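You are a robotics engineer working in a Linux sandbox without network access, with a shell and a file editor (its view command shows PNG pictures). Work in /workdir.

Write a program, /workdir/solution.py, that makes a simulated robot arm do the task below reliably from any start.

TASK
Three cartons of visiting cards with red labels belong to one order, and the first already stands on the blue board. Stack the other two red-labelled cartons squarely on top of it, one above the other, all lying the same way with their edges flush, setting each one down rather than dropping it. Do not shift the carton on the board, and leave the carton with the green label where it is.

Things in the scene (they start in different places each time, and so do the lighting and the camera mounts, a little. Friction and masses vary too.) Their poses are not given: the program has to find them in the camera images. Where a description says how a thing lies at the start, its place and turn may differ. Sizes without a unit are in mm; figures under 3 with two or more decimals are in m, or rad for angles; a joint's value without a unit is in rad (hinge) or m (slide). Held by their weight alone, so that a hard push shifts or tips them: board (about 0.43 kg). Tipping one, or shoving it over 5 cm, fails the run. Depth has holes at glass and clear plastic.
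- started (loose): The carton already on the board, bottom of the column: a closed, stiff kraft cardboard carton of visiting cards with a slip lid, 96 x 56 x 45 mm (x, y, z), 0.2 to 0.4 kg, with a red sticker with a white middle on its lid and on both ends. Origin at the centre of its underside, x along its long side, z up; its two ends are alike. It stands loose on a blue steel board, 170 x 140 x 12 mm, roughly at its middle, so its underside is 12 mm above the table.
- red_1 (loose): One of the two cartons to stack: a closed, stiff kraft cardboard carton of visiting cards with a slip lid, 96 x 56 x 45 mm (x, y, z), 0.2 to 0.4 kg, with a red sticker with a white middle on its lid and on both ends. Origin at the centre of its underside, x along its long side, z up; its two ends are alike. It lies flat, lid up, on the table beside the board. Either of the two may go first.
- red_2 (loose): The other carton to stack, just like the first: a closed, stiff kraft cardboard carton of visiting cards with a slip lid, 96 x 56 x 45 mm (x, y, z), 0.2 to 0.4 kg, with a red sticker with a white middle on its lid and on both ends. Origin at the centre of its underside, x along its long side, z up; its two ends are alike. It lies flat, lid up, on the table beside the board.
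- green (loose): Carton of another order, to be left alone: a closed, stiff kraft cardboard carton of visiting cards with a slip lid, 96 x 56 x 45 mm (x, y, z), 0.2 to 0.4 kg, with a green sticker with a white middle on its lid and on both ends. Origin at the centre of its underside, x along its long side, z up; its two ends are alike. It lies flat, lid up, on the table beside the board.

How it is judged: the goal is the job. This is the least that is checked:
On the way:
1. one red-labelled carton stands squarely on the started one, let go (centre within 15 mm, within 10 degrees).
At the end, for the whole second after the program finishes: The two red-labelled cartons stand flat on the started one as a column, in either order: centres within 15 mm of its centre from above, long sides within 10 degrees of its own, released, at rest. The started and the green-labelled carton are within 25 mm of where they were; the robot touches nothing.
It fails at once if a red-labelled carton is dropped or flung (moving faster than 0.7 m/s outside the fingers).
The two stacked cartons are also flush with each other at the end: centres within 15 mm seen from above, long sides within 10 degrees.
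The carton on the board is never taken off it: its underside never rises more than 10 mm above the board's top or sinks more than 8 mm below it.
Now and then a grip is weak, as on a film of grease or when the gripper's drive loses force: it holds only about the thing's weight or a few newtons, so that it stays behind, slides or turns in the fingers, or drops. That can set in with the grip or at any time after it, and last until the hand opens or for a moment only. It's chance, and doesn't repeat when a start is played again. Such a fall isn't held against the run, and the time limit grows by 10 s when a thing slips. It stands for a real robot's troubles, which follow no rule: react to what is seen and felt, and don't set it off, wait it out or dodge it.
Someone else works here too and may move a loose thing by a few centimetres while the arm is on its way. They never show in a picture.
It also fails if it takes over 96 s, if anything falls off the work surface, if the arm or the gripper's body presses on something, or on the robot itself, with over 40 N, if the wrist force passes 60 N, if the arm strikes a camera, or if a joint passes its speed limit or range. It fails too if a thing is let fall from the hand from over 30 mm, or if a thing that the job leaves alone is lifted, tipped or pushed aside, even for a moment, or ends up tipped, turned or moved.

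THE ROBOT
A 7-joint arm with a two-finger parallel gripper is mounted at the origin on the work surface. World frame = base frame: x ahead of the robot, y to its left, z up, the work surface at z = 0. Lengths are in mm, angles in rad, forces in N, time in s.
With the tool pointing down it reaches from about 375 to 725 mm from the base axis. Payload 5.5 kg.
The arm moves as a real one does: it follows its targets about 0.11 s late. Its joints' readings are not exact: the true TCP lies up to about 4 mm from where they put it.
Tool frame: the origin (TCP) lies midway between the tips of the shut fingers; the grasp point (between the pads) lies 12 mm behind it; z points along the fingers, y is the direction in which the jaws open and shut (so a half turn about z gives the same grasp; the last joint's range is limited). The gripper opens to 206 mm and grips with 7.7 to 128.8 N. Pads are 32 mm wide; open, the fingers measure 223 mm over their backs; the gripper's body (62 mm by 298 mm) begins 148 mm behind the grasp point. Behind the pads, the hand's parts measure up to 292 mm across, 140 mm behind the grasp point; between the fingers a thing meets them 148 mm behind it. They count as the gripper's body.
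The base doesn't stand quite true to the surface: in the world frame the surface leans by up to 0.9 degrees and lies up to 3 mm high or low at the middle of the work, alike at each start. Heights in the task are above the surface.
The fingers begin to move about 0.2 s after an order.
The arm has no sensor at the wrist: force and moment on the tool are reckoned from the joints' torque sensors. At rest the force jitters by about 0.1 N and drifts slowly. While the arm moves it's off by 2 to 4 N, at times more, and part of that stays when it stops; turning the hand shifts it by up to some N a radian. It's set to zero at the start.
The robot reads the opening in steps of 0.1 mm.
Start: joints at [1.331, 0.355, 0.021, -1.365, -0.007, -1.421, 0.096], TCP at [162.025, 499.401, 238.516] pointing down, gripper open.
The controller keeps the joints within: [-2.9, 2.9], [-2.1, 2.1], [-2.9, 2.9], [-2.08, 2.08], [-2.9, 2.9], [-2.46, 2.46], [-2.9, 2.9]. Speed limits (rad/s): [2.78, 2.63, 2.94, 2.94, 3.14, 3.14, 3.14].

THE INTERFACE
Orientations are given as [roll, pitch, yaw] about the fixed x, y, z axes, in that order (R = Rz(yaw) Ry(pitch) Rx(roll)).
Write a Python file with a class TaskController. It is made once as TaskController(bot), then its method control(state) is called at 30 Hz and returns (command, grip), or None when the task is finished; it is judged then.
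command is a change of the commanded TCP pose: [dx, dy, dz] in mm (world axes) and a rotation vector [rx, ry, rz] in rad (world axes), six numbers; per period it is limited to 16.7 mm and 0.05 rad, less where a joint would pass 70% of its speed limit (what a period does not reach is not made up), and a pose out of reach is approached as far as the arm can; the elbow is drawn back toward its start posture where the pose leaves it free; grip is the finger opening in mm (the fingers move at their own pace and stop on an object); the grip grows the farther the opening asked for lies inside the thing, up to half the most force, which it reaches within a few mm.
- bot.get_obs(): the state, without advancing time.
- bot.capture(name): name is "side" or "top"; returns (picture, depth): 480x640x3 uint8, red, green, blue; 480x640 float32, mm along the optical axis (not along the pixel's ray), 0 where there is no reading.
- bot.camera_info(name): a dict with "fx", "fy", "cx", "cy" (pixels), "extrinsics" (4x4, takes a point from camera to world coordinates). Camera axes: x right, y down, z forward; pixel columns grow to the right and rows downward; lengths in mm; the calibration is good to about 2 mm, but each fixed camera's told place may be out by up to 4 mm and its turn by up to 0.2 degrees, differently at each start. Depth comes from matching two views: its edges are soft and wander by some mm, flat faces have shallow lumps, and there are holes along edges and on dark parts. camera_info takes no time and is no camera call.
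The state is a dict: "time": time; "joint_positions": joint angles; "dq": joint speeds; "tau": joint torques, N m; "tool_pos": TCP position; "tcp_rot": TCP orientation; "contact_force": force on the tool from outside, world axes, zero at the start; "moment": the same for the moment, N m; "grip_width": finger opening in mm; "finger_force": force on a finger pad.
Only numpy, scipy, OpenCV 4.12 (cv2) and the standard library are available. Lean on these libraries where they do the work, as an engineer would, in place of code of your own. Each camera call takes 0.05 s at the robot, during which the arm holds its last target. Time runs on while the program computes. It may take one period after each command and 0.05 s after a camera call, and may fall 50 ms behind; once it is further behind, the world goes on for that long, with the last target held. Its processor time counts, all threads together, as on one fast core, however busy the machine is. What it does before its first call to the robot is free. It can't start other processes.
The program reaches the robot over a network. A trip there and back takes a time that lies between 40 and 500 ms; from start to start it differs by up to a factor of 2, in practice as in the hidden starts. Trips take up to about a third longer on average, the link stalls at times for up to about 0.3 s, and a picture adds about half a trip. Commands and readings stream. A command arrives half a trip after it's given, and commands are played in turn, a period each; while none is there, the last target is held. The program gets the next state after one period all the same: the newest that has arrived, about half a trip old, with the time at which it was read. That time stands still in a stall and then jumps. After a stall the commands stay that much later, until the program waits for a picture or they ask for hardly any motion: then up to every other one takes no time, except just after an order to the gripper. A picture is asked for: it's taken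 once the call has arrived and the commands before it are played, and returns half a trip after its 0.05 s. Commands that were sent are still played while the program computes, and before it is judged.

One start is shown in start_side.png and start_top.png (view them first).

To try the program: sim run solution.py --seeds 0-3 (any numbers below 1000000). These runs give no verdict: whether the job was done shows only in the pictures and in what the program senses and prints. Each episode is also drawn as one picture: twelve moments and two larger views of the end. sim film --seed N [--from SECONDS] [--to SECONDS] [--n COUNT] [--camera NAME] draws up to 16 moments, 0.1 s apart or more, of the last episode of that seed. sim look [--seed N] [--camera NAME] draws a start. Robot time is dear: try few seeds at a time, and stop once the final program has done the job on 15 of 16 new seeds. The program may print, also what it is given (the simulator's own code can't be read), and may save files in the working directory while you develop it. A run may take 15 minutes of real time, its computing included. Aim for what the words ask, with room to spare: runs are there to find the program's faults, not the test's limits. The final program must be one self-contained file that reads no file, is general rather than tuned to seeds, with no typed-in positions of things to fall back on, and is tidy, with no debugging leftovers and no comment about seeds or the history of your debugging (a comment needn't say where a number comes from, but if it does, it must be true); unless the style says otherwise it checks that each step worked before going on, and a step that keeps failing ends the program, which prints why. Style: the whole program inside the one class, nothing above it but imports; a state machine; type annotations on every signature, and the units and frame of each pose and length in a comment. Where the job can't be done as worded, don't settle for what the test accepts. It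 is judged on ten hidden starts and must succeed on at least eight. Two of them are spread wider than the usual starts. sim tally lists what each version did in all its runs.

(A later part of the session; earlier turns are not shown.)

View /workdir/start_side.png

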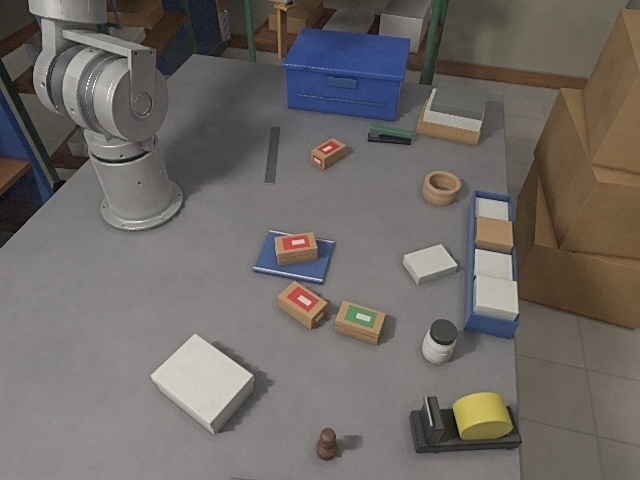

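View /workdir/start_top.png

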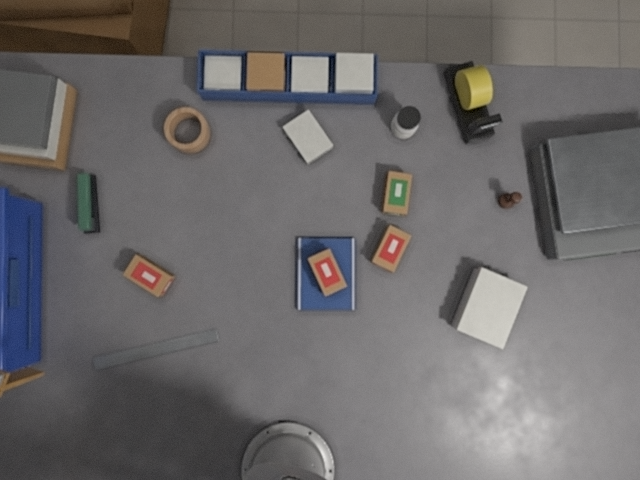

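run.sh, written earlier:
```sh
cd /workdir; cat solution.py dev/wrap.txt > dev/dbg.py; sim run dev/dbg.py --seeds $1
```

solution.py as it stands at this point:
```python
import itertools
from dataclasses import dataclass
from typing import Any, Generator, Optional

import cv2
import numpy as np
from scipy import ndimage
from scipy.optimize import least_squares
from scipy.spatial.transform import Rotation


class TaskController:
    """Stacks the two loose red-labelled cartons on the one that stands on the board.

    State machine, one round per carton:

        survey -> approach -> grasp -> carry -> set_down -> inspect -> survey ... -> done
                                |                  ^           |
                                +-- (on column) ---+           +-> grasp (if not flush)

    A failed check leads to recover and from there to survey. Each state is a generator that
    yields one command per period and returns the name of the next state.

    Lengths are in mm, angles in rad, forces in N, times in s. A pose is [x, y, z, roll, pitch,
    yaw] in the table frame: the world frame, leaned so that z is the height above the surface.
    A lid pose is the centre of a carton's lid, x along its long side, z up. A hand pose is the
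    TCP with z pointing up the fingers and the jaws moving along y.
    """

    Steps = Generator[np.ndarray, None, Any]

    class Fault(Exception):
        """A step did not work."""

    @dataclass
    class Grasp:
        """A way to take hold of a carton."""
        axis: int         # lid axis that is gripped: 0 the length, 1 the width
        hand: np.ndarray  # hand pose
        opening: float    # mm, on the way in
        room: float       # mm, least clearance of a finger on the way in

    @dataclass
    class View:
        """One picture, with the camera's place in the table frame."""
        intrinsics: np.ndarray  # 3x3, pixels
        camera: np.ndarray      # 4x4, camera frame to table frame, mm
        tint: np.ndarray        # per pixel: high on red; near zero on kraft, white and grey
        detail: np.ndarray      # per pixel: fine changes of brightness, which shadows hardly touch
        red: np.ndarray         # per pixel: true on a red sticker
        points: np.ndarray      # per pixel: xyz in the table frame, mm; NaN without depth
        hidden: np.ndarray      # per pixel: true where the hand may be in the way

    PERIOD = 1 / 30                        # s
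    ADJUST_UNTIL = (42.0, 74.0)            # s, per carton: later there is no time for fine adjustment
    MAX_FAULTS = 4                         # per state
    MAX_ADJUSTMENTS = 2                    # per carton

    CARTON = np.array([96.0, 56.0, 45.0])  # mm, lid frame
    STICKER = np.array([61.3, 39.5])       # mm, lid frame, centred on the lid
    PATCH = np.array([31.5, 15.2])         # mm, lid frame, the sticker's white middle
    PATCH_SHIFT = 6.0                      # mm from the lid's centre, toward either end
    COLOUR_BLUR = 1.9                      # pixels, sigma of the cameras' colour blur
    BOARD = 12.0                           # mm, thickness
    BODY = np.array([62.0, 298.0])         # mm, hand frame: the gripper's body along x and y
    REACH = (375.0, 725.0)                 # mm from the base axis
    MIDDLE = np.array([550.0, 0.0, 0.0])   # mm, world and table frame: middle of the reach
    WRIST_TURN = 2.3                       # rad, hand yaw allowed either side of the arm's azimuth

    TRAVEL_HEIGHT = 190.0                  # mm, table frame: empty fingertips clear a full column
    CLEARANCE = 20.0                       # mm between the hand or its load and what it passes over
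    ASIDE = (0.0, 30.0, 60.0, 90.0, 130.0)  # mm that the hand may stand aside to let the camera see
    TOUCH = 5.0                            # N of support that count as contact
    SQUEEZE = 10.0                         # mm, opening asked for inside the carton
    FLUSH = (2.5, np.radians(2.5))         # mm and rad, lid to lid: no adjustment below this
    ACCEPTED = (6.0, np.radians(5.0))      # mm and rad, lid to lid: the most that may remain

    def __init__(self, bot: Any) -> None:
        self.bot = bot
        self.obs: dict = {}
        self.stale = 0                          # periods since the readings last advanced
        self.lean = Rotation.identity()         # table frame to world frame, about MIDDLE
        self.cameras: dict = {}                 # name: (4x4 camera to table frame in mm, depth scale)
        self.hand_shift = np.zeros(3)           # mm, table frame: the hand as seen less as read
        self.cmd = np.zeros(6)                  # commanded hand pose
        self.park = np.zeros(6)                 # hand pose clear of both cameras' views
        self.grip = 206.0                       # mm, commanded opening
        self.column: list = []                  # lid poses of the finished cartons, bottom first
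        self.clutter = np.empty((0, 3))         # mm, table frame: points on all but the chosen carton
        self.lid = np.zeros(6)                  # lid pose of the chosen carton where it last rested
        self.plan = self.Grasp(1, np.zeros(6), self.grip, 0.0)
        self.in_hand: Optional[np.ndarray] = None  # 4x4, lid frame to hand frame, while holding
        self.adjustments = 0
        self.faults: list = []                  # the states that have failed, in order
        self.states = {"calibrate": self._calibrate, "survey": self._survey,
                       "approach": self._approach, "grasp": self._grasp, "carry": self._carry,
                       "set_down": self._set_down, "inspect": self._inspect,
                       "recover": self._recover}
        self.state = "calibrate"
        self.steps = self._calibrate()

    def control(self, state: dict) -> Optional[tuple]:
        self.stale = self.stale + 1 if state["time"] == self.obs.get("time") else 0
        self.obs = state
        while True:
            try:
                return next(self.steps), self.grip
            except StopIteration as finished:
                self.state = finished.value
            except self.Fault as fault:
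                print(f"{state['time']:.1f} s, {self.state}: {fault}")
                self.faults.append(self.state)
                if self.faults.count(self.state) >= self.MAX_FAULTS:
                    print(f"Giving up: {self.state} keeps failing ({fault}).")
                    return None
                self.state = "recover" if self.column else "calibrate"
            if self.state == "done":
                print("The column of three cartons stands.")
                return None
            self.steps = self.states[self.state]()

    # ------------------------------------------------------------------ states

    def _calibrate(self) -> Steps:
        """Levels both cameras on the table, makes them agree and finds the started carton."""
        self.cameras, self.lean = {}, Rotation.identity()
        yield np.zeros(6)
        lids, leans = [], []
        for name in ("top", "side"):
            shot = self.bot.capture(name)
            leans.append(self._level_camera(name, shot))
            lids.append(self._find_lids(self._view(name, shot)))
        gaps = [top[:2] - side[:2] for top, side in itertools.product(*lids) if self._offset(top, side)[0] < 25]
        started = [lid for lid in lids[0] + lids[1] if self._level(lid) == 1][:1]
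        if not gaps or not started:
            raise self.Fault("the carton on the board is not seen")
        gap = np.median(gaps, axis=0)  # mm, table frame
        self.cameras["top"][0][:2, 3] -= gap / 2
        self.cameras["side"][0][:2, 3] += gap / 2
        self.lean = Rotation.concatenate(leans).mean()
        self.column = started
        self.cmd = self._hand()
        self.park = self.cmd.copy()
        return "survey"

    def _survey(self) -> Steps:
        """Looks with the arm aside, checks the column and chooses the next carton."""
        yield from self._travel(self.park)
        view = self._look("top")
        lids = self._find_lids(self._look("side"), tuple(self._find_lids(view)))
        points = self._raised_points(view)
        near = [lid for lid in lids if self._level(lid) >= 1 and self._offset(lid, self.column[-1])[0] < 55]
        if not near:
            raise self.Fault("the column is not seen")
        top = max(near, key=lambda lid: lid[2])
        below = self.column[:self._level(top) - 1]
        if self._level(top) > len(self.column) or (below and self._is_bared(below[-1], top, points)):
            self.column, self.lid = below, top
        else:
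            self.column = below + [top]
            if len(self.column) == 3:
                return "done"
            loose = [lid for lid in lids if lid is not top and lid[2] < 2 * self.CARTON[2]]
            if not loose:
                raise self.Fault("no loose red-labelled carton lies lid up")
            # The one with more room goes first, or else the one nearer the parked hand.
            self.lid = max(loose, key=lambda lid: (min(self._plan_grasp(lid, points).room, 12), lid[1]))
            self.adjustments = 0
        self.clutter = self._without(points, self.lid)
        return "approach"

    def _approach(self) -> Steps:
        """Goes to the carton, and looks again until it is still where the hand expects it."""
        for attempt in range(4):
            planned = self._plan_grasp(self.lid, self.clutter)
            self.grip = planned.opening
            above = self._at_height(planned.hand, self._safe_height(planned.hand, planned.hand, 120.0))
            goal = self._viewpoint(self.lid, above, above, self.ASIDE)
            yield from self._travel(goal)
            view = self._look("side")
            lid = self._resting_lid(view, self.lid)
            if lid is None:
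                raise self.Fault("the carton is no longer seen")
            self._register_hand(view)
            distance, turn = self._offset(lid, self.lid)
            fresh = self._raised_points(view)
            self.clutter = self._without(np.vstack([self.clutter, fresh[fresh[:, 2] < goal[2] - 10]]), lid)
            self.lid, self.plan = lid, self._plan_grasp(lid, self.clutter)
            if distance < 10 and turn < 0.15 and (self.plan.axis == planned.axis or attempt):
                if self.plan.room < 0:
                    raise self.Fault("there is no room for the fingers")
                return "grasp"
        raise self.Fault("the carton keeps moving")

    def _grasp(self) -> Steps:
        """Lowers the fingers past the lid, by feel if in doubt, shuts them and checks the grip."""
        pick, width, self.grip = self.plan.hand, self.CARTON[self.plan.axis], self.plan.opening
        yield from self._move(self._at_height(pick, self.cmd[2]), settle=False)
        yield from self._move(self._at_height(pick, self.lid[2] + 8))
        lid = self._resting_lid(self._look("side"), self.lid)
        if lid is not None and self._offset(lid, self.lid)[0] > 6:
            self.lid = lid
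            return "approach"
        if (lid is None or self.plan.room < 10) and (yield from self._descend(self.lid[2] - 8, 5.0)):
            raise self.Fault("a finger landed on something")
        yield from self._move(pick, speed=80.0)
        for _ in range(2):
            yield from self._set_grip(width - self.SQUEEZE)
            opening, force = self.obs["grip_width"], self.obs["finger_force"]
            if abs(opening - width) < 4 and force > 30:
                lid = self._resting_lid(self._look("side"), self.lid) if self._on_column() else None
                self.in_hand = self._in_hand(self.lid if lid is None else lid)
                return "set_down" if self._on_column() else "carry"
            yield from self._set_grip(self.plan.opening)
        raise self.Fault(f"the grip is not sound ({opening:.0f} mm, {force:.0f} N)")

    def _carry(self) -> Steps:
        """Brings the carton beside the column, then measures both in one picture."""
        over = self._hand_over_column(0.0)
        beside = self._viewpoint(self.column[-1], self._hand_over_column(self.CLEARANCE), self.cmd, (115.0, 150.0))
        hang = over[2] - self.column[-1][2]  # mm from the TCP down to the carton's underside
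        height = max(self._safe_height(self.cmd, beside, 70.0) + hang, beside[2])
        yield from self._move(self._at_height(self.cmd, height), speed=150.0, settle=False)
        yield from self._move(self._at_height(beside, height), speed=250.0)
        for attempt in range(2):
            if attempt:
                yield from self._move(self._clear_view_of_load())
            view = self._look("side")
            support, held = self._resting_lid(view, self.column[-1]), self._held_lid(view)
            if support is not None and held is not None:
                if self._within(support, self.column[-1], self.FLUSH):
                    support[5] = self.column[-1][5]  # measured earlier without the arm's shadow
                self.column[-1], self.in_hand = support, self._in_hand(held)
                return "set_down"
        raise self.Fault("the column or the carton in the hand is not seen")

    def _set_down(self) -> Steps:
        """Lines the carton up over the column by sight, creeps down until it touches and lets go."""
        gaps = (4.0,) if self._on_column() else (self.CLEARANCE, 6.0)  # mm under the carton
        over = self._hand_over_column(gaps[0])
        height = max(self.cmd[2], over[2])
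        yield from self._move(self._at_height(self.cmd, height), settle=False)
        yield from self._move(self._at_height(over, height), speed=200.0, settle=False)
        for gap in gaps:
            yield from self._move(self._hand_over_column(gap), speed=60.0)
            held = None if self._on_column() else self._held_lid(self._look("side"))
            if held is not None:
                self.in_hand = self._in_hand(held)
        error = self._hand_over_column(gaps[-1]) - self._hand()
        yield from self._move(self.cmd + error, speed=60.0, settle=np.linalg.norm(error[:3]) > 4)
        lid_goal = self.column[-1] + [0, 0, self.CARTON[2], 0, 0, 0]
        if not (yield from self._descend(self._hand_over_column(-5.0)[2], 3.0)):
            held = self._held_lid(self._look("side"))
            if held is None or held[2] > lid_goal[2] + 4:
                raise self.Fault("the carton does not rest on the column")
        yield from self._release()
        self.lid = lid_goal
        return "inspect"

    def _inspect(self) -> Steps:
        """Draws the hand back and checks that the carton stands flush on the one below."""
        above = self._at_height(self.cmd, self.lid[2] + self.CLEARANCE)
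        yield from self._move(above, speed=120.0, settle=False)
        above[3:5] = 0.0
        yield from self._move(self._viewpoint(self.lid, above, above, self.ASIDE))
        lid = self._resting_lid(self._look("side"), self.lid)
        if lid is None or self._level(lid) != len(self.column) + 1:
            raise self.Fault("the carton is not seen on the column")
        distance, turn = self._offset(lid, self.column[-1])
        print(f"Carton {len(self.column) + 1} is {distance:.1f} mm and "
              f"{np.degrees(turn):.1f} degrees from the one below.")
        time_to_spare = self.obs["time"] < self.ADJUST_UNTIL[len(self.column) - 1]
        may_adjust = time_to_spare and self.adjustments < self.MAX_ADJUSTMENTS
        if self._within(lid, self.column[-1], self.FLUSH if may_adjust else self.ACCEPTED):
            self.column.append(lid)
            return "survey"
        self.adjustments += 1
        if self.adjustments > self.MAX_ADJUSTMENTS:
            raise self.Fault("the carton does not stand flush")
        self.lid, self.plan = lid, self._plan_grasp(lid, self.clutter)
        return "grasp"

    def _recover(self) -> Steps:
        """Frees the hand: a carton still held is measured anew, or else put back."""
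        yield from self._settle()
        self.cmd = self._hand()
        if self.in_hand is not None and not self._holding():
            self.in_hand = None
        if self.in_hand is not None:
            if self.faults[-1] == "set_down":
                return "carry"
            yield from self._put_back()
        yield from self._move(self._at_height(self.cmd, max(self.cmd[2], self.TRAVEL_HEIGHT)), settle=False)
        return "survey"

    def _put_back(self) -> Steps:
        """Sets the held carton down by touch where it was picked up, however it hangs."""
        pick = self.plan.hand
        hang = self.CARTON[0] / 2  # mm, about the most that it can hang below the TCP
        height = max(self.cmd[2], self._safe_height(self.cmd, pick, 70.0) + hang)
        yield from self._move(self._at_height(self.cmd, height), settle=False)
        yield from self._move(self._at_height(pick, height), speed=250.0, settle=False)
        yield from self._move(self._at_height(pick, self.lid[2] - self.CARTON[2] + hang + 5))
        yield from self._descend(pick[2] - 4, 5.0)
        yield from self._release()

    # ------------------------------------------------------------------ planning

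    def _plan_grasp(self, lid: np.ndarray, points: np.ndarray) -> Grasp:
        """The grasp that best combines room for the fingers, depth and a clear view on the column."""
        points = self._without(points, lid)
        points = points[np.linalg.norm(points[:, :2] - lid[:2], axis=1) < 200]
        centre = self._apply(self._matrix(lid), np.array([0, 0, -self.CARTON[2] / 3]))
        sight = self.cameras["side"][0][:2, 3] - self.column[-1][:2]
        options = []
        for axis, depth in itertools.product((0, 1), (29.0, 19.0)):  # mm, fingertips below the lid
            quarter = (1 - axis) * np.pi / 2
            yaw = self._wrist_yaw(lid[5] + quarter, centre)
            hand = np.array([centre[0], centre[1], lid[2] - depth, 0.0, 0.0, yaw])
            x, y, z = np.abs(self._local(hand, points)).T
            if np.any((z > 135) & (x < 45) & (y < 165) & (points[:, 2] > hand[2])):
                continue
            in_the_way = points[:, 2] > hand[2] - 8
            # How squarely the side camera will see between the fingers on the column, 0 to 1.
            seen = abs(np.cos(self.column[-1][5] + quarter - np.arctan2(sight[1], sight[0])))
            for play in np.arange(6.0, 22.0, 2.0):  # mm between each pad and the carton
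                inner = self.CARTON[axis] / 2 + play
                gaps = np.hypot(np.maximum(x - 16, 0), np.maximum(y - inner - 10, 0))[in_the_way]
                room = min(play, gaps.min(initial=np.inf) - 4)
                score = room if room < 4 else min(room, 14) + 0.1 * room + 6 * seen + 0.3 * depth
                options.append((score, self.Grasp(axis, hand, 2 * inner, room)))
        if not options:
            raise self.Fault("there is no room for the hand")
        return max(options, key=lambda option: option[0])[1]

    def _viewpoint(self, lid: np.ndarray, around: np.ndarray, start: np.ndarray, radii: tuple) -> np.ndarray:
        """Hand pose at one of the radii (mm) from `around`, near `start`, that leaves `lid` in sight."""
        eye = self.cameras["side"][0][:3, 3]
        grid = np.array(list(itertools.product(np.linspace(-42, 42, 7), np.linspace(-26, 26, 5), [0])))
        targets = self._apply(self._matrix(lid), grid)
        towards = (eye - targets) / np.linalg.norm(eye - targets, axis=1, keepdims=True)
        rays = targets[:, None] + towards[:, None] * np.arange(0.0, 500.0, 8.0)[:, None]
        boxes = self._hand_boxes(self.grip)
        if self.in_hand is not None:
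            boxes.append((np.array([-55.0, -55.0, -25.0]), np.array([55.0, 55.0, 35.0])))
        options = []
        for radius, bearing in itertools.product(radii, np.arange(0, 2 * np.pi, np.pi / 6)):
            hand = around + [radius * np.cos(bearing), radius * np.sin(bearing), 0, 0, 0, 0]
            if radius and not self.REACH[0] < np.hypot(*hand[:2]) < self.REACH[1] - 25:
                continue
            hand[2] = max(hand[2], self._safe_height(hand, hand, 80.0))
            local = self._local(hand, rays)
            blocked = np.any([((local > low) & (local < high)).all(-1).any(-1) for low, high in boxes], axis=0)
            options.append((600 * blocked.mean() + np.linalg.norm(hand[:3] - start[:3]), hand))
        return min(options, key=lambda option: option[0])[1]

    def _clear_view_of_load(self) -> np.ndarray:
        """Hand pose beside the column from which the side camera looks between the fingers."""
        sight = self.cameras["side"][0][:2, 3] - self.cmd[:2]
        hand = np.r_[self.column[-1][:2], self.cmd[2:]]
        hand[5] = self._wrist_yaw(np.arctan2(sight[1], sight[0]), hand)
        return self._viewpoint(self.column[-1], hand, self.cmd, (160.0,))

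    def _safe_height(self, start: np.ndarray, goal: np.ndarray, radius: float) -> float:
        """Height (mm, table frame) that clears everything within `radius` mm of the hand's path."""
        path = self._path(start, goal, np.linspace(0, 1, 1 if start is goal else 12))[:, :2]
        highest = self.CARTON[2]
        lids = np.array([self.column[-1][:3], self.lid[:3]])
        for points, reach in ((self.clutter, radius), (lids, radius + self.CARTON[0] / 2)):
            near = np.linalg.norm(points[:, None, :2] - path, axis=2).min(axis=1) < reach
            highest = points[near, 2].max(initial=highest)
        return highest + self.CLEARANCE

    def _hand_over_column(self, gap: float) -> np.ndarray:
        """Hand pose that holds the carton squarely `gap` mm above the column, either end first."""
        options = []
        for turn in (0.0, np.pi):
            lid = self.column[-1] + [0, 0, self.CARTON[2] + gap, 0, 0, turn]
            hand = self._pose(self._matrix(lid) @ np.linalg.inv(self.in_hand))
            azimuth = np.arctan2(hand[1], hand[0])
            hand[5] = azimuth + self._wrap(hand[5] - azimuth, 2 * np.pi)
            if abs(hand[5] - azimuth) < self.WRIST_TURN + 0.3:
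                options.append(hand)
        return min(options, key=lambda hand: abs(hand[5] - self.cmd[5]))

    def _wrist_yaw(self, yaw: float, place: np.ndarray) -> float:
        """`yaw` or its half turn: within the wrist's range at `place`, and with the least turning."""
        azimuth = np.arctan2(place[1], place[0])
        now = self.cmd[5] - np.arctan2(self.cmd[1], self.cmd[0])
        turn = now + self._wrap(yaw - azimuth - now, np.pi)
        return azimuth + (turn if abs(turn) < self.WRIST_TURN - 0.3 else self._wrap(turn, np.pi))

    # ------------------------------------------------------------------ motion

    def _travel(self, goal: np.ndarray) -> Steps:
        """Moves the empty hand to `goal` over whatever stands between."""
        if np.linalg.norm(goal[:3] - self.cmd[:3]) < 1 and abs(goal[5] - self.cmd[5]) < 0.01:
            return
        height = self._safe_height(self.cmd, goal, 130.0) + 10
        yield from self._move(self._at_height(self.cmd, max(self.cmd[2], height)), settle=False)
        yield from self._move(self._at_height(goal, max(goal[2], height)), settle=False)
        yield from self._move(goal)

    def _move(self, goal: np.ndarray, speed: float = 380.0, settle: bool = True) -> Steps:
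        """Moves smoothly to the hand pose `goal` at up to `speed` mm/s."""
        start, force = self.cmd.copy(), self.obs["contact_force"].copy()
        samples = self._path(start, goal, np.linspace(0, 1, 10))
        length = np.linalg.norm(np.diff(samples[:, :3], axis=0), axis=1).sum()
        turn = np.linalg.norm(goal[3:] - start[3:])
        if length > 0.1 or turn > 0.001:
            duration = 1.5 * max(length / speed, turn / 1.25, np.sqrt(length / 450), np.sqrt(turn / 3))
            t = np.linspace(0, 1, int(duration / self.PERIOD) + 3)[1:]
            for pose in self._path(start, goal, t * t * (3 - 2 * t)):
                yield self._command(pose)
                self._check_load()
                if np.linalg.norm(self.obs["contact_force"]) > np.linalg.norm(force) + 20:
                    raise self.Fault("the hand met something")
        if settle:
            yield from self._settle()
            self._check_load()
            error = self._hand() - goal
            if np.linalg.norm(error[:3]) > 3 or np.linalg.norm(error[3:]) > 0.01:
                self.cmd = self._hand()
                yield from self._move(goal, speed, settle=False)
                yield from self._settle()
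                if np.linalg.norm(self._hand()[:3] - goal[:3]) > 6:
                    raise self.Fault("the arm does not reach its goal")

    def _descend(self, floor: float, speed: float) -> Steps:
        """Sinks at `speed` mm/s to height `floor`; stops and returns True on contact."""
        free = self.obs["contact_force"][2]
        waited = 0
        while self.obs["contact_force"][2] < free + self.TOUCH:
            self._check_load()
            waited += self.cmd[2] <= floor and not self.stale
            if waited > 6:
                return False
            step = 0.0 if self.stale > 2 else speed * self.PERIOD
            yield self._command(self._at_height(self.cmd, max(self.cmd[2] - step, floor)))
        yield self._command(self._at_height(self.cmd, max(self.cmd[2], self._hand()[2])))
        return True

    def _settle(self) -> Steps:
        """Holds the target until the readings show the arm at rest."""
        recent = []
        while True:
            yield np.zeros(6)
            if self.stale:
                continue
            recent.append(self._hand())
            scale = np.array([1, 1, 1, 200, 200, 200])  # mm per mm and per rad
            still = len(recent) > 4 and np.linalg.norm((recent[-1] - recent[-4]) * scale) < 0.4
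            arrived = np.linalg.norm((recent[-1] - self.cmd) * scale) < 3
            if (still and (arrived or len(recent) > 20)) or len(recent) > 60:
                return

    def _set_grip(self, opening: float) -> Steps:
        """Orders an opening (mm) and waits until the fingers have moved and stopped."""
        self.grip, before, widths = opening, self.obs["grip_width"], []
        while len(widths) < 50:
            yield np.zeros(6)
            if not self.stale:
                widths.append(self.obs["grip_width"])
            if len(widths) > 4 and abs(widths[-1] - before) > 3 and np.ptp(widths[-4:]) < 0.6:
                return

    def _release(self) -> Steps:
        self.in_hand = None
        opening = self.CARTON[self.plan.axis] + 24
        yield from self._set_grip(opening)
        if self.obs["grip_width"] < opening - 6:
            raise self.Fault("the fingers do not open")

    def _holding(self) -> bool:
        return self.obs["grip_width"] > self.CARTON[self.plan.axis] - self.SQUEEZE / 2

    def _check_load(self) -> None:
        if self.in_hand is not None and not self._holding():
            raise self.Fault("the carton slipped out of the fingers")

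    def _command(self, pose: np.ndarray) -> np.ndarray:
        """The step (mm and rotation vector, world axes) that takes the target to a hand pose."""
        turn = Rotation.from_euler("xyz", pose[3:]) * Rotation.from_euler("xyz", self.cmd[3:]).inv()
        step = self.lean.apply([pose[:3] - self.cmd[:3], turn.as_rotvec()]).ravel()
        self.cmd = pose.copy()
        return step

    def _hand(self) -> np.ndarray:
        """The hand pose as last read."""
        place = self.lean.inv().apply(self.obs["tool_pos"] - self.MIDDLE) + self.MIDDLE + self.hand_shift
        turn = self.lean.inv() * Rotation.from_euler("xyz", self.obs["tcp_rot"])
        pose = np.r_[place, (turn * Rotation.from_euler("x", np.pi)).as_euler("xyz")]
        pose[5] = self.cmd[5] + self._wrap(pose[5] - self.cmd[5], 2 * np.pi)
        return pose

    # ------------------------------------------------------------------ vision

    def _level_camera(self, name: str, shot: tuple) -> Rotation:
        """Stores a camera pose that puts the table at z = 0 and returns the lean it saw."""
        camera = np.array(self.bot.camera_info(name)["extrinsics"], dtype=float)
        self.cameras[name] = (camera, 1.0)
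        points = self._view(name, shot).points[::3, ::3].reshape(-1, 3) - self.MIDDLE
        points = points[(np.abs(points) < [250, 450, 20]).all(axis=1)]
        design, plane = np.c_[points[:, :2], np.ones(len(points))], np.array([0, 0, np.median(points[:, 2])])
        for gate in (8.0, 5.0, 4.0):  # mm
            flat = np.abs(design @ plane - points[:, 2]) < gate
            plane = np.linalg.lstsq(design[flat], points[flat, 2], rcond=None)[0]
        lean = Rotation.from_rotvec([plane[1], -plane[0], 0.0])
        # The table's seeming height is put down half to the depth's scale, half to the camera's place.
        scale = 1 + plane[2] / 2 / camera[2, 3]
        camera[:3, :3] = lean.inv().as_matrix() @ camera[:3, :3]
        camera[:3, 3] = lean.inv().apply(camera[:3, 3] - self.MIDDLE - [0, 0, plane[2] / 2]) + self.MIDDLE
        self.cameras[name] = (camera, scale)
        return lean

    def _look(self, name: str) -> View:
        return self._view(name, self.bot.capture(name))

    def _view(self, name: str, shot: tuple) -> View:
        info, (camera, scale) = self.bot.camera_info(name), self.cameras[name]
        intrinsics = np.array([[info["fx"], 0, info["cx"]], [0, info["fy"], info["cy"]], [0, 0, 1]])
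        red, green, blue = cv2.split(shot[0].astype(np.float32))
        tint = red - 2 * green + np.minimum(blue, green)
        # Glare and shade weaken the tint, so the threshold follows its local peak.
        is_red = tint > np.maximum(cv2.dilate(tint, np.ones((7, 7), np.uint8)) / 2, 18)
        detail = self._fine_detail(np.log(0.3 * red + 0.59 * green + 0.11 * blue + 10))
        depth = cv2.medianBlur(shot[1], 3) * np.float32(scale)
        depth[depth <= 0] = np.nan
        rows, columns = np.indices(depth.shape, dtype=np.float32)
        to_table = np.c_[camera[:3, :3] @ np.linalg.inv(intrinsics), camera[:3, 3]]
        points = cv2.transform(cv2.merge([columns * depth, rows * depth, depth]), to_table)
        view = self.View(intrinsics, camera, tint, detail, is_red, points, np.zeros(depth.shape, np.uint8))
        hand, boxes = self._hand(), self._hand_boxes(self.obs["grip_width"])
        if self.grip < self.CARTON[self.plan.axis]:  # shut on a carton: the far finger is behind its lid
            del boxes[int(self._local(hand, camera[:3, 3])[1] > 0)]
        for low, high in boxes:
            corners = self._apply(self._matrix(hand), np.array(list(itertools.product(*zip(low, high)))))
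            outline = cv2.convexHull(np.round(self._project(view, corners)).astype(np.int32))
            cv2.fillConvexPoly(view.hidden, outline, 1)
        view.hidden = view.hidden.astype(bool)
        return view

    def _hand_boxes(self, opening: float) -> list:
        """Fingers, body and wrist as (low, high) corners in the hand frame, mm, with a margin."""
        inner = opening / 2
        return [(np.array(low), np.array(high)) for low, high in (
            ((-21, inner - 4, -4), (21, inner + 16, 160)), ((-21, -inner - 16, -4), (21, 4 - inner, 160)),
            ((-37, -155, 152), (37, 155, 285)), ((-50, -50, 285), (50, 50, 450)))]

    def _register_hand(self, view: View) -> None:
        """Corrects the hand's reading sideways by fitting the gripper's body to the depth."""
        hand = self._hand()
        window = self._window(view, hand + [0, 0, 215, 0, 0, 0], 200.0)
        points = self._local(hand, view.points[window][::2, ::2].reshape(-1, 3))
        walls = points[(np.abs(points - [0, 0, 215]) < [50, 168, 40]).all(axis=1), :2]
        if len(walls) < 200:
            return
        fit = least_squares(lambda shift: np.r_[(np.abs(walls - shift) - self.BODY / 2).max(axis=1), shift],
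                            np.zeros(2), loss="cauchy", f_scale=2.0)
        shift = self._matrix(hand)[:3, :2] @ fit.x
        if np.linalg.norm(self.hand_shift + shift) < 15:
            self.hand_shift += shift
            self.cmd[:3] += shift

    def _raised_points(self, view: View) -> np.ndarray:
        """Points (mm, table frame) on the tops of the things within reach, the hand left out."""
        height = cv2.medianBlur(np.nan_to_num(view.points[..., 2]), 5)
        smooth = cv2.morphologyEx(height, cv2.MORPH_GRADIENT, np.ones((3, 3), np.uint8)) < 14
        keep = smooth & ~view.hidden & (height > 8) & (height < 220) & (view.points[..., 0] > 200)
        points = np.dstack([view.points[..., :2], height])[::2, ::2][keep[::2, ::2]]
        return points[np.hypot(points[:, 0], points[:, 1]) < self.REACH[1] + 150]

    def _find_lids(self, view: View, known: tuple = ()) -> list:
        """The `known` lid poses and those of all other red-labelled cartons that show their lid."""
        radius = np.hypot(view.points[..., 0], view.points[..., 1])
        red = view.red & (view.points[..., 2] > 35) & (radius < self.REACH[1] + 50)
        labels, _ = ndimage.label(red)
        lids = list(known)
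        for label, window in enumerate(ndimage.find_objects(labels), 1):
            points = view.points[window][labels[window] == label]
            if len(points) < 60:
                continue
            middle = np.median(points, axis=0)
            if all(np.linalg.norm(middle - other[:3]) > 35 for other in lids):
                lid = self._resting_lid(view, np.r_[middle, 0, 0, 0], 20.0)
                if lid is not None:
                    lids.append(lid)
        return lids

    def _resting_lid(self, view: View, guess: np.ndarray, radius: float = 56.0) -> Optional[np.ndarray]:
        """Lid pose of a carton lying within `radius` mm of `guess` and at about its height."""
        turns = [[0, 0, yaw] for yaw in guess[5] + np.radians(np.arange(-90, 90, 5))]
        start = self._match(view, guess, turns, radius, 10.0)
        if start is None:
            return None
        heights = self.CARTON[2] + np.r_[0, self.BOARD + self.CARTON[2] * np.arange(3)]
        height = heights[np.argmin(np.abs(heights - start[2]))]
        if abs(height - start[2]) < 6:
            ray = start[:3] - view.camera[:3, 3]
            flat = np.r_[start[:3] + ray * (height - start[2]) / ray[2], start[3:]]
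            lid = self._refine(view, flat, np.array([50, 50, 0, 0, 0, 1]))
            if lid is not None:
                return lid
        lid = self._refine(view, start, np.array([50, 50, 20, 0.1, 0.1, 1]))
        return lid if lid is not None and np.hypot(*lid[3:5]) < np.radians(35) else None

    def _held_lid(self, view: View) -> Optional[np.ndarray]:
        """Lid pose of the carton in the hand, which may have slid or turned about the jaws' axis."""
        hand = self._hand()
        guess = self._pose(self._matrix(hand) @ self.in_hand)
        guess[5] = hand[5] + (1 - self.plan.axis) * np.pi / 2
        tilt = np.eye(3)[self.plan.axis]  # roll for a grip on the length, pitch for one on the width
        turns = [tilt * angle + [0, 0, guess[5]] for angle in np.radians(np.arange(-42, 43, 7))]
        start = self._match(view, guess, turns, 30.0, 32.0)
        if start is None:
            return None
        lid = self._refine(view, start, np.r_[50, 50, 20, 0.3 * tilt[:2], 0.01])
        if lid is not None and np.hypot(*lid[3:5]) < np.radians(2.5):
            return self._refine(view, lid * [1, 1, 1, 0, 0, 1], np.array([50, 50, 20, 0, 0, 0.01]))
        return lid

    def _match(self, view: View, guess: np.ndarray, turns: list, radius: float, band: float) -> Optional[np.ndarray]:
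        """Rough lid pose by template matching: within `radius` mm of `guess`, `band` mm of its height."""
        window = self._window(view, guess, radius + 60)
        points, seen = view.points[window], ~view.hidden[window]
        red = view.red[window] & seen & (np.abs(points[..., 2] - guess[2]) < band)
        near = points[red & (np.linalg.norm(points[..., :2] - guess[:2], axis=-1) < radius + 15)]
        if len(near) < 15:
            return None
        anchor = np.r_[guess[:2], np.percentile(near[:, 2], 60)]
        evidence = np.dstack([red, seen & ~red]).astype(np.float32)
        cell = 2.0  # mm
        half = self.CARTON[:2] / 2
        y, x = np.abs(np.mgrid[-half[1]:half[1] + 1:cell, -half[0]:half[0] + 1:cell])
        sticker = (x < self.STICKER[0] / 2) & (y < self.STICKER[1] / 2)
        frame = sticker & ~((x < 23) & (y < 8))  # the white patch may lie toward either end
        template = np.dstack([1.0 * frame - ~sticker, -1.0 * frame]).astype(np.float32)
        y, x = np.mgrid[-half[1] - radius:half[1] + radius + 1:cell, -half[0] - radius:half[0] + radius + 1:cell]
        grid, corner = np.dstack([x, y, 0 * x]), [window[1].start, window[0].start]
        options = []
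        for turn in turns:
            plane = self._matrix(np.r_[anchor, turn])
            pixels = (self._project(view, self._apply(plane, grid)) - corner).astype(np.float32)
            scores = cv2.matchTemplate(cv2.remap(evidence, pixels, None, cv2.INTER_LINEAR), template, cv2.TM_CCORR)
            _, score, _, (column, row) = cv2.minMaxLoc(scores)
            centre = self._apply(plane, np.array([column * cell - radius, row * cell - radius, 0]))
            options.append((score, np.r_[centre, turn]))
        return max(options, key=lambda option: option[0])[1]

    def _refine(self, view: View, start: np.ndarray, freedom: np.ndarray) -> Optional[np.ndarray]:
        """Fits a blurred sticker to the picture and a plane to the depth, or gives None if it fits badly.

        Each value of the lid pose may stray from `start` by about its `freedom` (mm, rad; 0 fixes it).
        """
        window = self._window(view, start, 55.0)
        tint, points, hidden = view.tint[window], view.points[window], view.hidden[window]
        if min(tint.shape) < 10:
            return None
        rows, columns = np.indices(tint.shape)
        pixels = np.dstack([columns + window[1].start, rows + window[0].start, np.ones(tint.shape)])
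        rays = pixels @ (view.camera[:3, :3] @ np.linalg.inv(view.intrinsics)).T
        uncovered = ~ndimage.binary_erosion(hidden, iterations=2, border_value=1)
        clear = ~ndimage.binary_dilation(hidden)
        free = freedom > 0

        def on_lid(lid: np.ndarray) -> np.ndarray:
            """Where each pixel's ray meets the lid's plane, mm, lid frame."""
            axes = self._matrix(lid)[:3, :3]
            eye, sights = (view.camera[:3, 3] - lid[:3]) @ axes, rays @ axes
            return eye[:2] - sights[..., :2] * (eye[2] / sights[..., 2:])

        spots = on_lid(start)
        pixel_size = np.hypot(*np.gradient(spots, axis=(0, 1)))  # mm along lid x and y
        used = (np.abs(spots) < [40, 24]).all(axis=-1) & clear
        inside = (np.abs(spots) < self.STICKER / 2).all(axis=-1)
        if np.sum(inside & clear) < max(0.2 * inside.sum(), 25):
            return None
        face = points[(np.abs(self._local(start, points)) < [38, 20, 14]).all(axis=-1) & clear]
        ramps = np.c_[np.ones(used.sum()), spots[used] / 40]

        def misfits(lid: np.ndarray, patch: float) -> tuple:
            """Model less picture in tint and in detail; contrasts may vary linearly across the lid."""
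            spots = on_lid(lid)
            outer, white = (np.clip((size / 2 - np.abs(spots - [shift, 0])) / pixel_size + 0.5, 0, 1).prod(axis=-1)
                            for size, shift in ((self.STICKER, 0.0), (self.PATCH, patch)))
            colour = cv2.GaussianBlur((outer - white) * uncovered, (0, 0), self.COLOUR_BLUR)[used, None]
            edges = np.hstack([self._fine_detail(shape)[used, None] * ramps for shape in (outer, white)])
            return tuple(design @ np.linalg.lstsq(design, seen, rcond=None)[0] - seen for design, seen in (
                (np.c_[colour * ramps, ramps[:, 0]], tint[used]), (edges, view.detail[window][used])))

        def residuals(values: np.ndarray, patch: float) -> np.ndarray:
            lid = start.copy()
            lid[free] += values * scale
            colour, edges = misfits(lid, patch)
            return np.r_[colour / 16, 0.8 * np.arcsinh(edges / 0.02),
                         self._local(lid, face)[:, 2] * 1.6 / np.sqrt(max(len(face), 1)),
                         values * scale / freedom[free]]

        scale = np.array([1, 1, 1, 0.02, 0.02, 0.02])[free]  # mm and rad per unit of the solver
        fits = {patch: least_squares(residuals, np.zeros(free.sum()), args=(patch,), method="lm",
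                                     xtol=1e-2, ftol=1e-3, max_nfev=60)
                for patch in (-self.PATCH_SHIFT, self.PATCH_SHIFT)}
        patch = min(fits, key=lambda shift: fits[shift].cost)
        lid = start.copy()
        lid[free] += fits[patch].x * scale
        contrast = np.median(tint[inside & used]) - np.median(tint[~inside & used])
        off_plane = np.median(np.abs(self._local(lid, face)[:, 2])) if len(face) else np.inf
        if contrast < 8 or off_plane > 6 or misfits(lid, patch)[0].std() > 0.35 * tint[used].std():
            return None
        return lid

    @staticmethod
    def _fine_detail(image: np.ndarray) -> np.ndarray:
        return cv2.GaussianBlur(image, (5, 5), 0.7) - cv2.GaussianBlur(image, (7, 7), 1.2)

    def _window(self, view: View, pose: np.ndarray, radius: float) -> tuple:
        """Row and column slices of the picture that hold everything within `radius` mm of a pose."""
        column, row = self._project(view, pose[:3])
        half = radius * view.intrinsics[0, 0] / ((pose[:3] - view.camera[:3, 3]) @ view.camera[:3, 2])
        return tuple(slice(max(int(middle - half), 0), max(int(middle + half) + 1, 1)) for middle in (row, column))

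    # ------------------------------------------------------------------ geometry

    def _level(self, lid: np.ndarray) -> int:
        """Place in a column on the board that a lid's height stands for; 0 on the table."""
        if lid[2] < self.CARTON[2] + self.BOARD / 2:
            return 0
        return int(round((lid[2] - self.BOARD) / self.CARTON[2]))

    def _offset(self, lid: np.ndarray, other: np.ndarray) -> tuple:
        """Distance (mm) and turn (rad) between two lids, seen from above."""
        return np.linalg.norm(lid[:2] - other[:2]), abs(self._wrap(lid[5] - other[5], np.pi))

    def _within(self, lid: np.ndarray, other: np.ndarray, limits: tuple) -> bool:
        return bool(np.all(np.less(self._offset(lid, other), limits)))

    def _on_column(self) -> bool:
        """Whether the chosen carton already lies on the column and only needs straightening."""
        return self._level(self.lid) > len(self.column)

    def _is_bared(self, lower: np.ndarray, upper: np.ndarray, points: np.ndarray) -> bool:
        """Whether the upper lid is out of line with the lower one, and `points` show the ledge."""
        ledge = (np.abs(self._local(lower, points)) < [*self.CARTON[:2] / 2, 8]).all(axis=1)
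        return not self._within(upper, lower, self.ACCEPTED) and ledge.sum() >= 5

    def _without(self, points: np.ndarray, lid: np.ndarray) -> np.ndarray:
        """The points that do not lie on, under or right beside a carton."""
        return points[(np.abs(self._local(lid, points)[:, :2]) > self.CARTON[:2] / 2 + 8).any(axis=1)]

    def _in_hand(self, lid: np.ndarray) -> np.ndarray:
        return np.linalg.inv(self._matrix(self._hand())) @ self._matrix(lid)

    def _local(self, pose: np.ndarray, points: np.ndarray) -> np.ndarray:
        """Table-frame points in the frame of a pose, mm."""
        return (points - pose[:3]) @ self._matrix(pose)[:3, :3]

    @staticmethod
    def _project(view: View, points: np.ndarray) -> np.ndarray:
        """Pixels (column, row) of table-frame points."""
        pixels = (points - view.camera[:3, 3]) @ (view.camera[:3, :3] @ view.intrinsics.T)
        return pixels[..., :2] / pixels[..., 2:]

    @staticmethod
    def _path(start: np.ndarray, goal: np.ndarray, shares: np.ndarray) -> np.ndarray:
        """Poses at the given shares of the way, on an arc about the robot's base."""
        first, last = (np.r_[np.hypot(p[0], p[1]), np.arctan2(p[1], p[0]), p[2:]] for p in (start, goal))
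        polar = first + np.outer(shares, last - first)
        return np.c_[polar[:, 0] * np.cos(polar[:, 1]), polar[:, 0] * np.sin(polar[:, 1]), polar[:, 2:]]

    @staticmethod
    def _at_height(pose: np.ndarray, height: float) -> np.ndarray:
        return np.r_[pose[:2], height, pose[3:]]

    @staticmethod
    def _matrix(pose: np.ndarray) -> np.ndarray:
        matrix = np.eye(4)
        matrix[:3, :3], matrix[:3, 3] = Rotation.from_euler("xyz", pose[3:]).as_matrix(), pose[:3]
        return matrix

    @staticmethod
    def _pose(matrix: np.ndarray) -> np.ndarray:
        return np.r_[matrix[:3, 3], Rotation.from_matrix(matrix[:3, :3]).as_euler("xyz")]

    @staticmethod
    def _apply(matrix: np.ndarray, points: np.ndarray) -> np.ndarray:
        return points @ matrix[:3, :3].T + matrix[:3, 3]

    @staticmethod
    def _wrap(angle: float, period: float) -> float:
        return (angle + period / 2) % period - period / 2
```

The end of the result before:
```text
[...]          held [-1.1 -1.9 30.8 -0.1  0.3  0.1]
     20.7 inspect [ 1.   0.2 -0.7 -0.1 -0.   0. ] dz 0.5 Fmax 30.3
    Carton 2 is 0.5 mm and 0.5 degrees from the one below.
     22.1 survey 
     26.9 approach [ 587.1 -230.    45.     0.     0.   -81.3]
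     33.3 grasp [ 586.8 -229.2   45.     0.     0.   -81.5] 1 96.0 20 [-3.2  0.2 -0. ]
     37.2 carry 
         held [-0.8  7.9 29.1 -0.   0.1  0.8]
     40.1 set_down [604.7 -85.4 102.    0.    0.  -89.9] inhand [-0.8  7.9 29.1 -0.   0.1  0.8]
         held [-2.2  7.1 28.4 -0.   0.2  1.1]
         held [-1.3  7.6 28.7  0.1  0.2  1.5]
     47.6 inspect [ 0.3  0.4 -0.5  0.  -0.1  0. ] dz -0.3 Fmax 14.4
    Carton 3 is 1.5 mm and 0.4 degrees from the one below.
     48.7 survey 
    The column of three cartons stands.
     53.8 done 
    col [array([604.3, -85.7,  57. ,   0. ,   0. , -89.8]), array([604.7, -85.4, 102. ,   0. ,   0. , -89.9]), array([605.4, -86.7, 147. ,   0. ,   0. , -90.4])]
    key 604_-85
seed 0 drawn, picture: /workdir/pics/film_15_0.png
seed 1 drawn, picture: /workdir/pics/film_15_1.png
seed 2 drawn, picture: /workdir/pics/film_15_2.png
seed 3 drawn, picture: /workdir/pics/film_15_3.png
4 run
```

```bash
cd /workdir; cat > dev/ed.py <<'E'
s=open('solution.py').read()
def rep(a,b):
    global s
    assert s.count(a)==1,(a,s.count(a)); s=s.replace(a,b)
def block(a,b,new):
    global s
    i=s.index(a);j=s.index(b,i);s=s[:i]+new+s[j:]
def save(): open('solution.py','w').write(s)
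E
python3 - <<'E'
exec(open('dev/ed.py').read())
rep("FLUSH = (2.5, np.radians(2.5))","FLUSH = (3.0, np.radians(3.5))")
rep("ACCEPTED = (6.0, np.radians(5.0))","ACCEPTED = (6.0, np.radians(6.0))")
rep("""        return np.linalg.inv(self._matrix(self._hand())) @ self._matrix(lid)
""","""        \"\"\"Lid frame to hand frame for a gripped carton, which the pads hold square to the jaws.\"\"\"
        hand = self._hand()
        square = np.r_[lid[:5], lid[5] - self._wrap(lid[5] - hand[5], np.pi / 2)]
        return np.linalg.inv(self._matrix(hand)) @ self._matrix(square)
""")
rep("0.3 * tilt[:2], 0.01])","0.3 * tilt[:2], 0])")
rep("[50, 50, 20, 0, 0, 0.01]","[50, 50, 20, 0, 0, 0]")
rep("""        shift = self._matrix(hand)[:3, :2] @ fit.x
""","""        facing = np.abs(self._local(hand, view.camera[:3, 3])[:2]) > self.BODY / 2 + 120
        shift = self._matrix(hand)[:3, :2] @ (fit.x * facing)
""")
rep("""            self.column.append(lid)
            return "survey"
""","""            self.column.append(lid)
            return "done" if len(self.column) == 3 and self.obs["time"] > self.LAST_SURVEY else "survey"
""")
rep("    MAX_FAULTS =","    LAST_SURVEY = 85.0                     # s: later there is no time for a second check of the column\n    MAX_FAULTS =")
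save()
E
bash dev/run.sh 10-17 | grep -v held
```

```text
seed 10: ran (53.83 s, 2.27 s of it while the program computed)
  peaks (forces smoothed over 0.04 s; joint_speed as a share of its limit): {'wrist_N': 18.67, 'joint_speed': 0.27}
  printed:
     0.0 calibrate 
     0.0 approach [460.4 391.8  45.    0.    0.   -5.3]
     4.4 grasp [458.8 391.7  45.    0.    0.   -6.9] 0 136.0 20 [-2.9  4.  -0. ]
     8.0 carry 
     10.6 set_down [574.3  55.7  57.    0.    0.   -3.5] inhand [-5.  -6.  21.2  0.   0.1 90. ]
     18.5 inspect [ 0.3  0.5 -0.6 -0.  -0.1 -0. ] dz -0.5 Fmax 18.5
    Carton 2 is 0.8 mm and 0.1 degrees from the one below.
     19.8 survey 
     24.5 approach [ 678.2 -161.4   45.     0.     0.   -40.3]
     30.2 grasp [ 678.5 -161.4   45.     0.     0.   -40.7] 0 124.0 13 [ 2.   4.7 -0. ]
     34.8 carry 
     38.5 set_down [575.1  55.5 102.    0.    0.   -3.3] inhand [ 0.3 -0.4 30.1  0.1  0.  90. ]
     45.4 inspect [-0.2  0.3 -0.4 -0.  -0.1 -0. ] dz 0.2 Fmax 14.5
    Carton 3 is 1.9 mm and 0.2 degrees from the one below.
     46.9 survey 
    The column of three cartons stands.
     51.5 done 
    col [array([574.3,  55.7,  57. ,   0. ,   0. ,  -3.5]), array([575.1,  55.5, 102. ,   0. ,   0. ,  -3.3]), array([576.8,  56.2, 147. ,   0. ,   0. ,  -3.5])]
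    key 574_55
seed 11: ran (60.83 s, 2.54 s of it while the program computed)
  peaks (forces smoothed over 0.04 s; joint_speed as a share of its limit): {'wrist_N': 29.49, 'joint_speed': 0.44}
  printed:
     0.0 calibrate 
     0.0 approach [ 349.5 -269.5   45.     0.     0.   -25.7]
     6.8 grasp [ 349.3 -269.7   45.     0.     0.   -25.5] 1 96.0 20 [ 1.9 -1.5  0. ]
     11.4 carry 
     15.4 set_down [436.4  50.5  57.    0.    0.   76.4] inhand [-0.1 -1.1 30.5 -0.   0.1 -0. ]
     22.3 inspect [ 0.5  0.3 -0.7 -0.  -0.1 -0. ] dz 1.7 Fmax 30.8
    Carton 2 is 2.0 mm and 0.0 degrees from the one below.
     23.9 survey 
     29.4 approach [ 577.7 -367.7   45.     0.     0.    53.9]
     36.4 grasp [ 578.1 -367.8   45.     0.     0.    53.8] 1 96.0 20 [1.8 2.2 0. ]
     40.6 carry 
     45.2 set_down [437.5  52.1 102.    0.    0.   76.4] inhand [ 1.2  0.1 29.5  0.   0.1  0. ]
     52.8 inspect [-0.1  0.3 -0.6 -0.  -0.1 -0. ] dz 1.0 Fmax 9.8
    Carton 3 is 2.4 mm and 0.5 degrees from the one below.
     54.6 survey 
    The column of three cartons stands.
     58.5 done 
    col [array([436.4,  50.5,  57. ,   0. ,   0. ,  76.4]), array([437.5,  52.1, 102. ,   0. ,   0. ,  76.4]), array([439.6,  53.1, 147. ,   0. ,   0. ,  76.7])]
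    key 436_50
seed 12: ran (58.44 s, 3.08 s of it while the program computed)
  peaks (forces smoothed over 0.04 s; joint_speed as a share of its limit): {'wrist_N': 17.35, 'joint_speed': 0.3}
  printed:
     0.0 calibrate 
     0.0 approach [540.8 249.1  45.    0.    0.  -19.9]
     5.5 grasp [539.3 248.7  45.    0.    0.  -19.6] 1 96.0 20 [-4.2  4.3 -0. ]
     10.3 carry 
     13.3 set_down [602.7  34.8  57.    0.    0.  -91.4] inhand [ 0.4  5.1 31.2  0.1  0.   0. ]
     20.8 inspect [ 0.7  0.4  0.1  0.1 -0.  -0. ] dz -0.1 Fmax 14.7
    Carton 2 is 1.4 mm and 0.2 degrees from the one below.
     22.3 survey 
     27.6 approach [ 490.2 -184.6   45.     0.     0.    40.2]
     33.8 grasp [ 491.5 -184.7   45.     0.     0.    40.2] 1 84.0 14 [1.4 2.6 0. ]
     39.3 carry 
     43.1 set_down [603.4  36.1 102.    0.    0.   87.9] inhand [-0.5 -0.5 29.9  0.2 -0.  -0. ]
     50.2 inspect [-0.1  0.1 -0.8 -0.  -0.  -0. ] dz 1.2 Fmax 19.1
    Carton 3 is 2.8 mm and 0.6 degrees from the one below.
     51.7 survey 
    The column of three cartons stands.
     55.9 done 
    col [array([602.7,  34.8,  57. ,   0. ,   0. , -91.4]), array([603.4,  36.1, 102. ,   0. ,   0. ,  87.9]), array([605.1,  37.9, 147. ,   0. ,   0. , -91.3])]
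    key 602_34
seed 13: ran (79.99 s, 2.77 s of it while the program computed)
  peaks (forces smoothed over 0.04 s; joint_speed as a share of its limit): {'wrist_N': 15.64, 'joint_speed': 0.44}; upsets: ['red_1 was moved 32 mm at 5.8 s']
  printed:
     0.0 calibrate 
     0.0 approach [ 542.7 -237.5   45.     0.     0.    55.5]
     10.9 grasp [ 542.7 -236.7   45.     0.     0.    55.8] 0 124.0 12 [2.2 1.2 0. ]
     15.3 carry 
     18.8 set_down [612.1 -33.6  57.    0.    0.  -33.7] inhand [ 0.3 -0.3 27.4  2.7 -0.1 90. ]
     26.0 inspect [ 1.1  0.3  0.2  0.1  0.  -0. ] dz 5.8 Fmax 14.9
    Carton 2 is 4.8 mm and 0.0 degrees from the one below.
     27.9 grasp [614.  -29.2 102.    0.    0.  -33.7] 0 136.0 20 [2.2 1.2 0. ]
     35.5 set_down [612.1 -33.6  57.    0.    0.  -33.7] inhand [ -0.1  -1.   28.7  -0.1   0.  -90. ]
     39.6 inspect [ 1.   0.4 -0.  -0.1 -0.1 -0. ] dz 0.1 Fmax 14.8
    Carton 2 is 0.7 mm and 0.5 degrees from the one below.
     42.4 survey 
     48.0 approach [ 384.4 -358.2   45.     0.     0.    21.7]
     54.7 grasp [ 384.4 -358.3   45.     0.     0.    21.9] 0 132.0 16 [2.5 0.5 0. ]
     58.8 carry 
       59.41 weak=True 29.8N w=95.9 z=40
       59.48 weak=False 63.8N w=95.7 z=51
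     62.7 set_down [612.9 -33.6 102.    0.    0.  -33.9] inhand [ 1.3  1.8 23.8 -0.2 -0.1 90. ]
     70.8 inspect [ 0.5  0.1 -0.7  0.   0.   0. ] dz 0.5 Fmax 17.5
    Carton 3 is 1.8 mm and 0.1 degrees from the one below.
     72.2 survey 
    The column of three cartons stands.
     77.9 done 
    col [array([612.1, -33.6,  57. ,   0. ,   0. , -33.7]), array([612.9, -33.6, 102. ,   0. ,   0. , -33.9]), array([614.2, -32.3, 147. ,   0. ,   0. , -33.6])]
    key 612_-33
seed 14: ran (55.89 s, 2.39 s of it while the program computed)
  peaks (forces smoothed over 0.04 s; joint_speed as a share of its limit): {'wrist_N': 17.59, 'joint_speed': 0.45}
  printed:
     0.0 calibrate 
     0.0 approach [419.1 217.4  45.    0.    0.    1.6]
     4.6 grasp [419.8 217.1  45.    0.    0.    1. ] 0 132.0 18 [-0.1  2.8  0. ]
     7.8 carry 
     10.8 set_down [592.6  85.2  57.    0.    0.   51.8] inhand [ 2.1 -1.3 26.8  0.1  0.  90. ]
     18.5 inspect [ 0.2  0.4 -0.5 -0.  -0.  -0. ] dz -1.3 Fmax 15.1
    Carton 2 is 2.4 mm and 0.5 degrees from the one below.
     20.2 survey 
     24.4 approach [ 674.8 -184.2   45.     0.     0.    85.1]
     30.9 grasp [ 674.7 -183.4   45.     0.     0.    85.5] 1 96.0 20 [-0.1  2.6  0. ]
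     35.7 carry 
     38.6 set_down [593.5  83.  102.    0.    0.   52.1] inhand [ 1.2  3.2 31.6  0.2  0.   0. ]
     46.2 inspect [ 0.4  0.4 -0.6  0.  -0.   0. ] dz -0.1 Fmax 17.9
    Carton 3 is 1.5 mm and 0.6 degrees from the one below.
     47.9 survey 
    The column of three cartons stands.
     53.7 done 
    col [array([592.6,  85.2,  57. ,   0. ,   0. ,  51.8]), array([593.5,  83. , 102. ,   0. ,   0. ,  52.1]), array([594.8,  84. , 147. ,   0. ,   0. ,  52.2])]
    key 592_85
seed 15: ran (56.68 s, 2.27 s of it while the program computed)
  peaks (forces smoothed over 0.04 s; joint_speed as a share of its limit): {'wrist_N': 12.63, 'joint_speed': 0.36}
  printed:
     0.0 calibrate 
     0.0 approach [543.3 290.6  45.    0.    0.  -36.3]
     5.9 grasp [543.8 289.7  45.    0.    0.  -37.5] 0 132.0 16 [1.7 3.4 0. ]
     10.7 carry 
     13.6 set_down [551.8 109.1  57.    0.    0.   -6.4] inhand [-0.2 -0.6 30.4  0.   0.  90. ]
     22.0 inspect [ 0.1  0.5 -0.8 -0.  -0.1 -0. ] dz -1.6 Fmax 6.9
    Carton 2 is 2.8 mm and 0.3 degrees from the one below.
     23.4 survey 
     27.9 approach [ 578.  -241.3   45.     0.     0.   -42.1]
     33.9 grasp [ 577.3 -240.5   45.     0.     0.   -42.7] 0 136.0 20 [2.7 5.3 0. ]
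     38.2 carry 
     41.8 set_down [553.9 107.3 102.    0.    0.   -5.6] inhand [-3.6  1.1 20.6  0.1  0.  90. ]
     49.3 inspect [-0.3  0.2 -0.5  0.  -0.1 -0. ] dz -0.5 Fmax 14.2
    Carton 3 is 1.7 mm and 0.4 degrees from the one below.
     50.5 survey 
    The column of three cartons stands.
     54.6 done 
    col [array([551.8, 109.1,  57. ,   0. ,   0. ,  -6.4]), array([553.9, 107.3, 102. ,   0. ,   0. ,  -5.6]), array([555.3, 106.5, 147. ,   0. ,   0. ,  -4.7])]
    key 551_109
seed 16: ran (58.35 s, 2.62 s of it while the program computed)
  peaks (forces smoothed over 0.04 s; joint_speed as a share of its limit): {'wrist_N': 36.76, 'joint_speed': 0.35}; upsets: ['red_1 was moved 20 mm at 3.1 s']
  printed:
     0.0 calibrate 
     0.0 approach [522.8 309.9  45.    0.    0.  -76.1]
     6.7 grasp [541.2 304.6  45.    0.    0.  -75.6] 1 96.0 20 [ 0.3 -1.1  0. ]
     10.2 carry 
     12.8 set_down [551.1   9.   57.    0.    0.   69.3] inhand [ 2.2 -1.4 27.4 -0.1  0.1 -0. ]
     20.4 inspect [ 0.8  0.4 -0.7 -0.1 -0.1 -0. ] dz -1.3 Fmax 37.4
    Carton 2 is 1.6 mm and 0.7 degrees from the one below.
     22.1 survey 
     26.9 approach [ 507.4 -215.8   45.     0.     0.   -18.9]
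     33.0 grasp [ 508.6 -215.    45.     0.     0.   -18.6] 1 96.0 20 [ 1.6 -3.2  0. ]
     36.9 carry 
     41.0 set_down [552.3   7.9 102.    0.    0.   68.9] inhand [-3.6 -2.9 30.1  0.   0.1  0. ]
     49.3 inspect [-0.1  0.3 -0.5 -0.  -0.1 -0. ] dz -1.3 Fmax 12.4
    Carton 3 is 2.5 mm and 0.5 degrees from the one below.
     51.5 survey 
    The column of three cartons stands.
     56.0 done 
    col [array([551.1,   9. ,  57. ,   0. ,   0. ,  69.3]), array([552.3,   7.9, 102. ,   0. ,   0. ,  68.9]), array([553.8,   6.1, 147. ,   0. ,   0. ,  69.1])]
    key 551_8
seed 17: ran (59.99 s, 2.52 s of it while the program computed)
  peaks (forces smoothed over 0.04 s; joint_speed as a share of its limit): {'wrist_N': 16.33, 'joint_speed': 0.35}
  printed:
     0.0 calibrate 
     0.0 approach [602.7 306.6  45.    0.    0.  -51.3]
     5.7 grasp [603.3 308.   45.    0.    0.  -51.9] 0 132.0 18 [-2.   5.9  0. ]
     10.2 carry 
     13.2 set_down [445.4 -68.2  57.    0.    0.  -31.8] inhand [-0.6 -2.1 29.7  2.5  0.  90. ]
     20.5 inspect [ 0.1  0.2 -0.5 -0.  -0.  -0. ] dz -0.2 Fmax 17.1
    Carton 2 is 2.2 mm and 0.8 degrees from the one below.
     22.4 survey 
     27.0 approach [ 614.8 -174.3   45.     0.     0.   -41.9]
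     37.5 grasp [ 614.6 -174.1   45.     0.     0.   -42. ] 0 128.0 14 [-0.6  2.7  0. ]
     41.6 carry 
     44.1 set_down [448.  -68.3 102.    0.    0.  -31.6] inhand [-2.3 -0.6 28.6  0.1 -0.  90. ]
     51.2 inspect [-0.3  0.3 -0.4 -0.  -0.1 -0. ] dz 0.6 Fmax 19.6
    Carton 3 is 0.3 mm and 0.4 degrees from the one below.
     53.2 survey 
    The column of three cartons stands.
     57.6 done 
    col [array([445.4, -68.2,  57. ,   0. ,   0. , -31.8]), array([448. , -68.3, 102. ,   0. ,   0. , -31.6]), array([449.3, -68.2, 147. ,   0. ,   0. , -31.3])]
    key 445_-68
seed 10 drawn, picture: /workdir/pics/film_23_10.png
seed 11 drawn, picture: /workdir/pics/film_23_11.png
seed 12 drawn, picture: /workdir/pics/film_23_12.png
seed 13 drawn, picture: /workdir/pics/film_23_13.png
seed 14 drawn, picture: /workdir/pics/film_23_14.png
seed 15 drawn, picture: /workdir/pics/film_23_15.png
seed 16 drawn, picture: /workdir/pics/film_23_16.png
seed 17 drawn, picture: /workdir/pics/film_23_17.png
8 run
```

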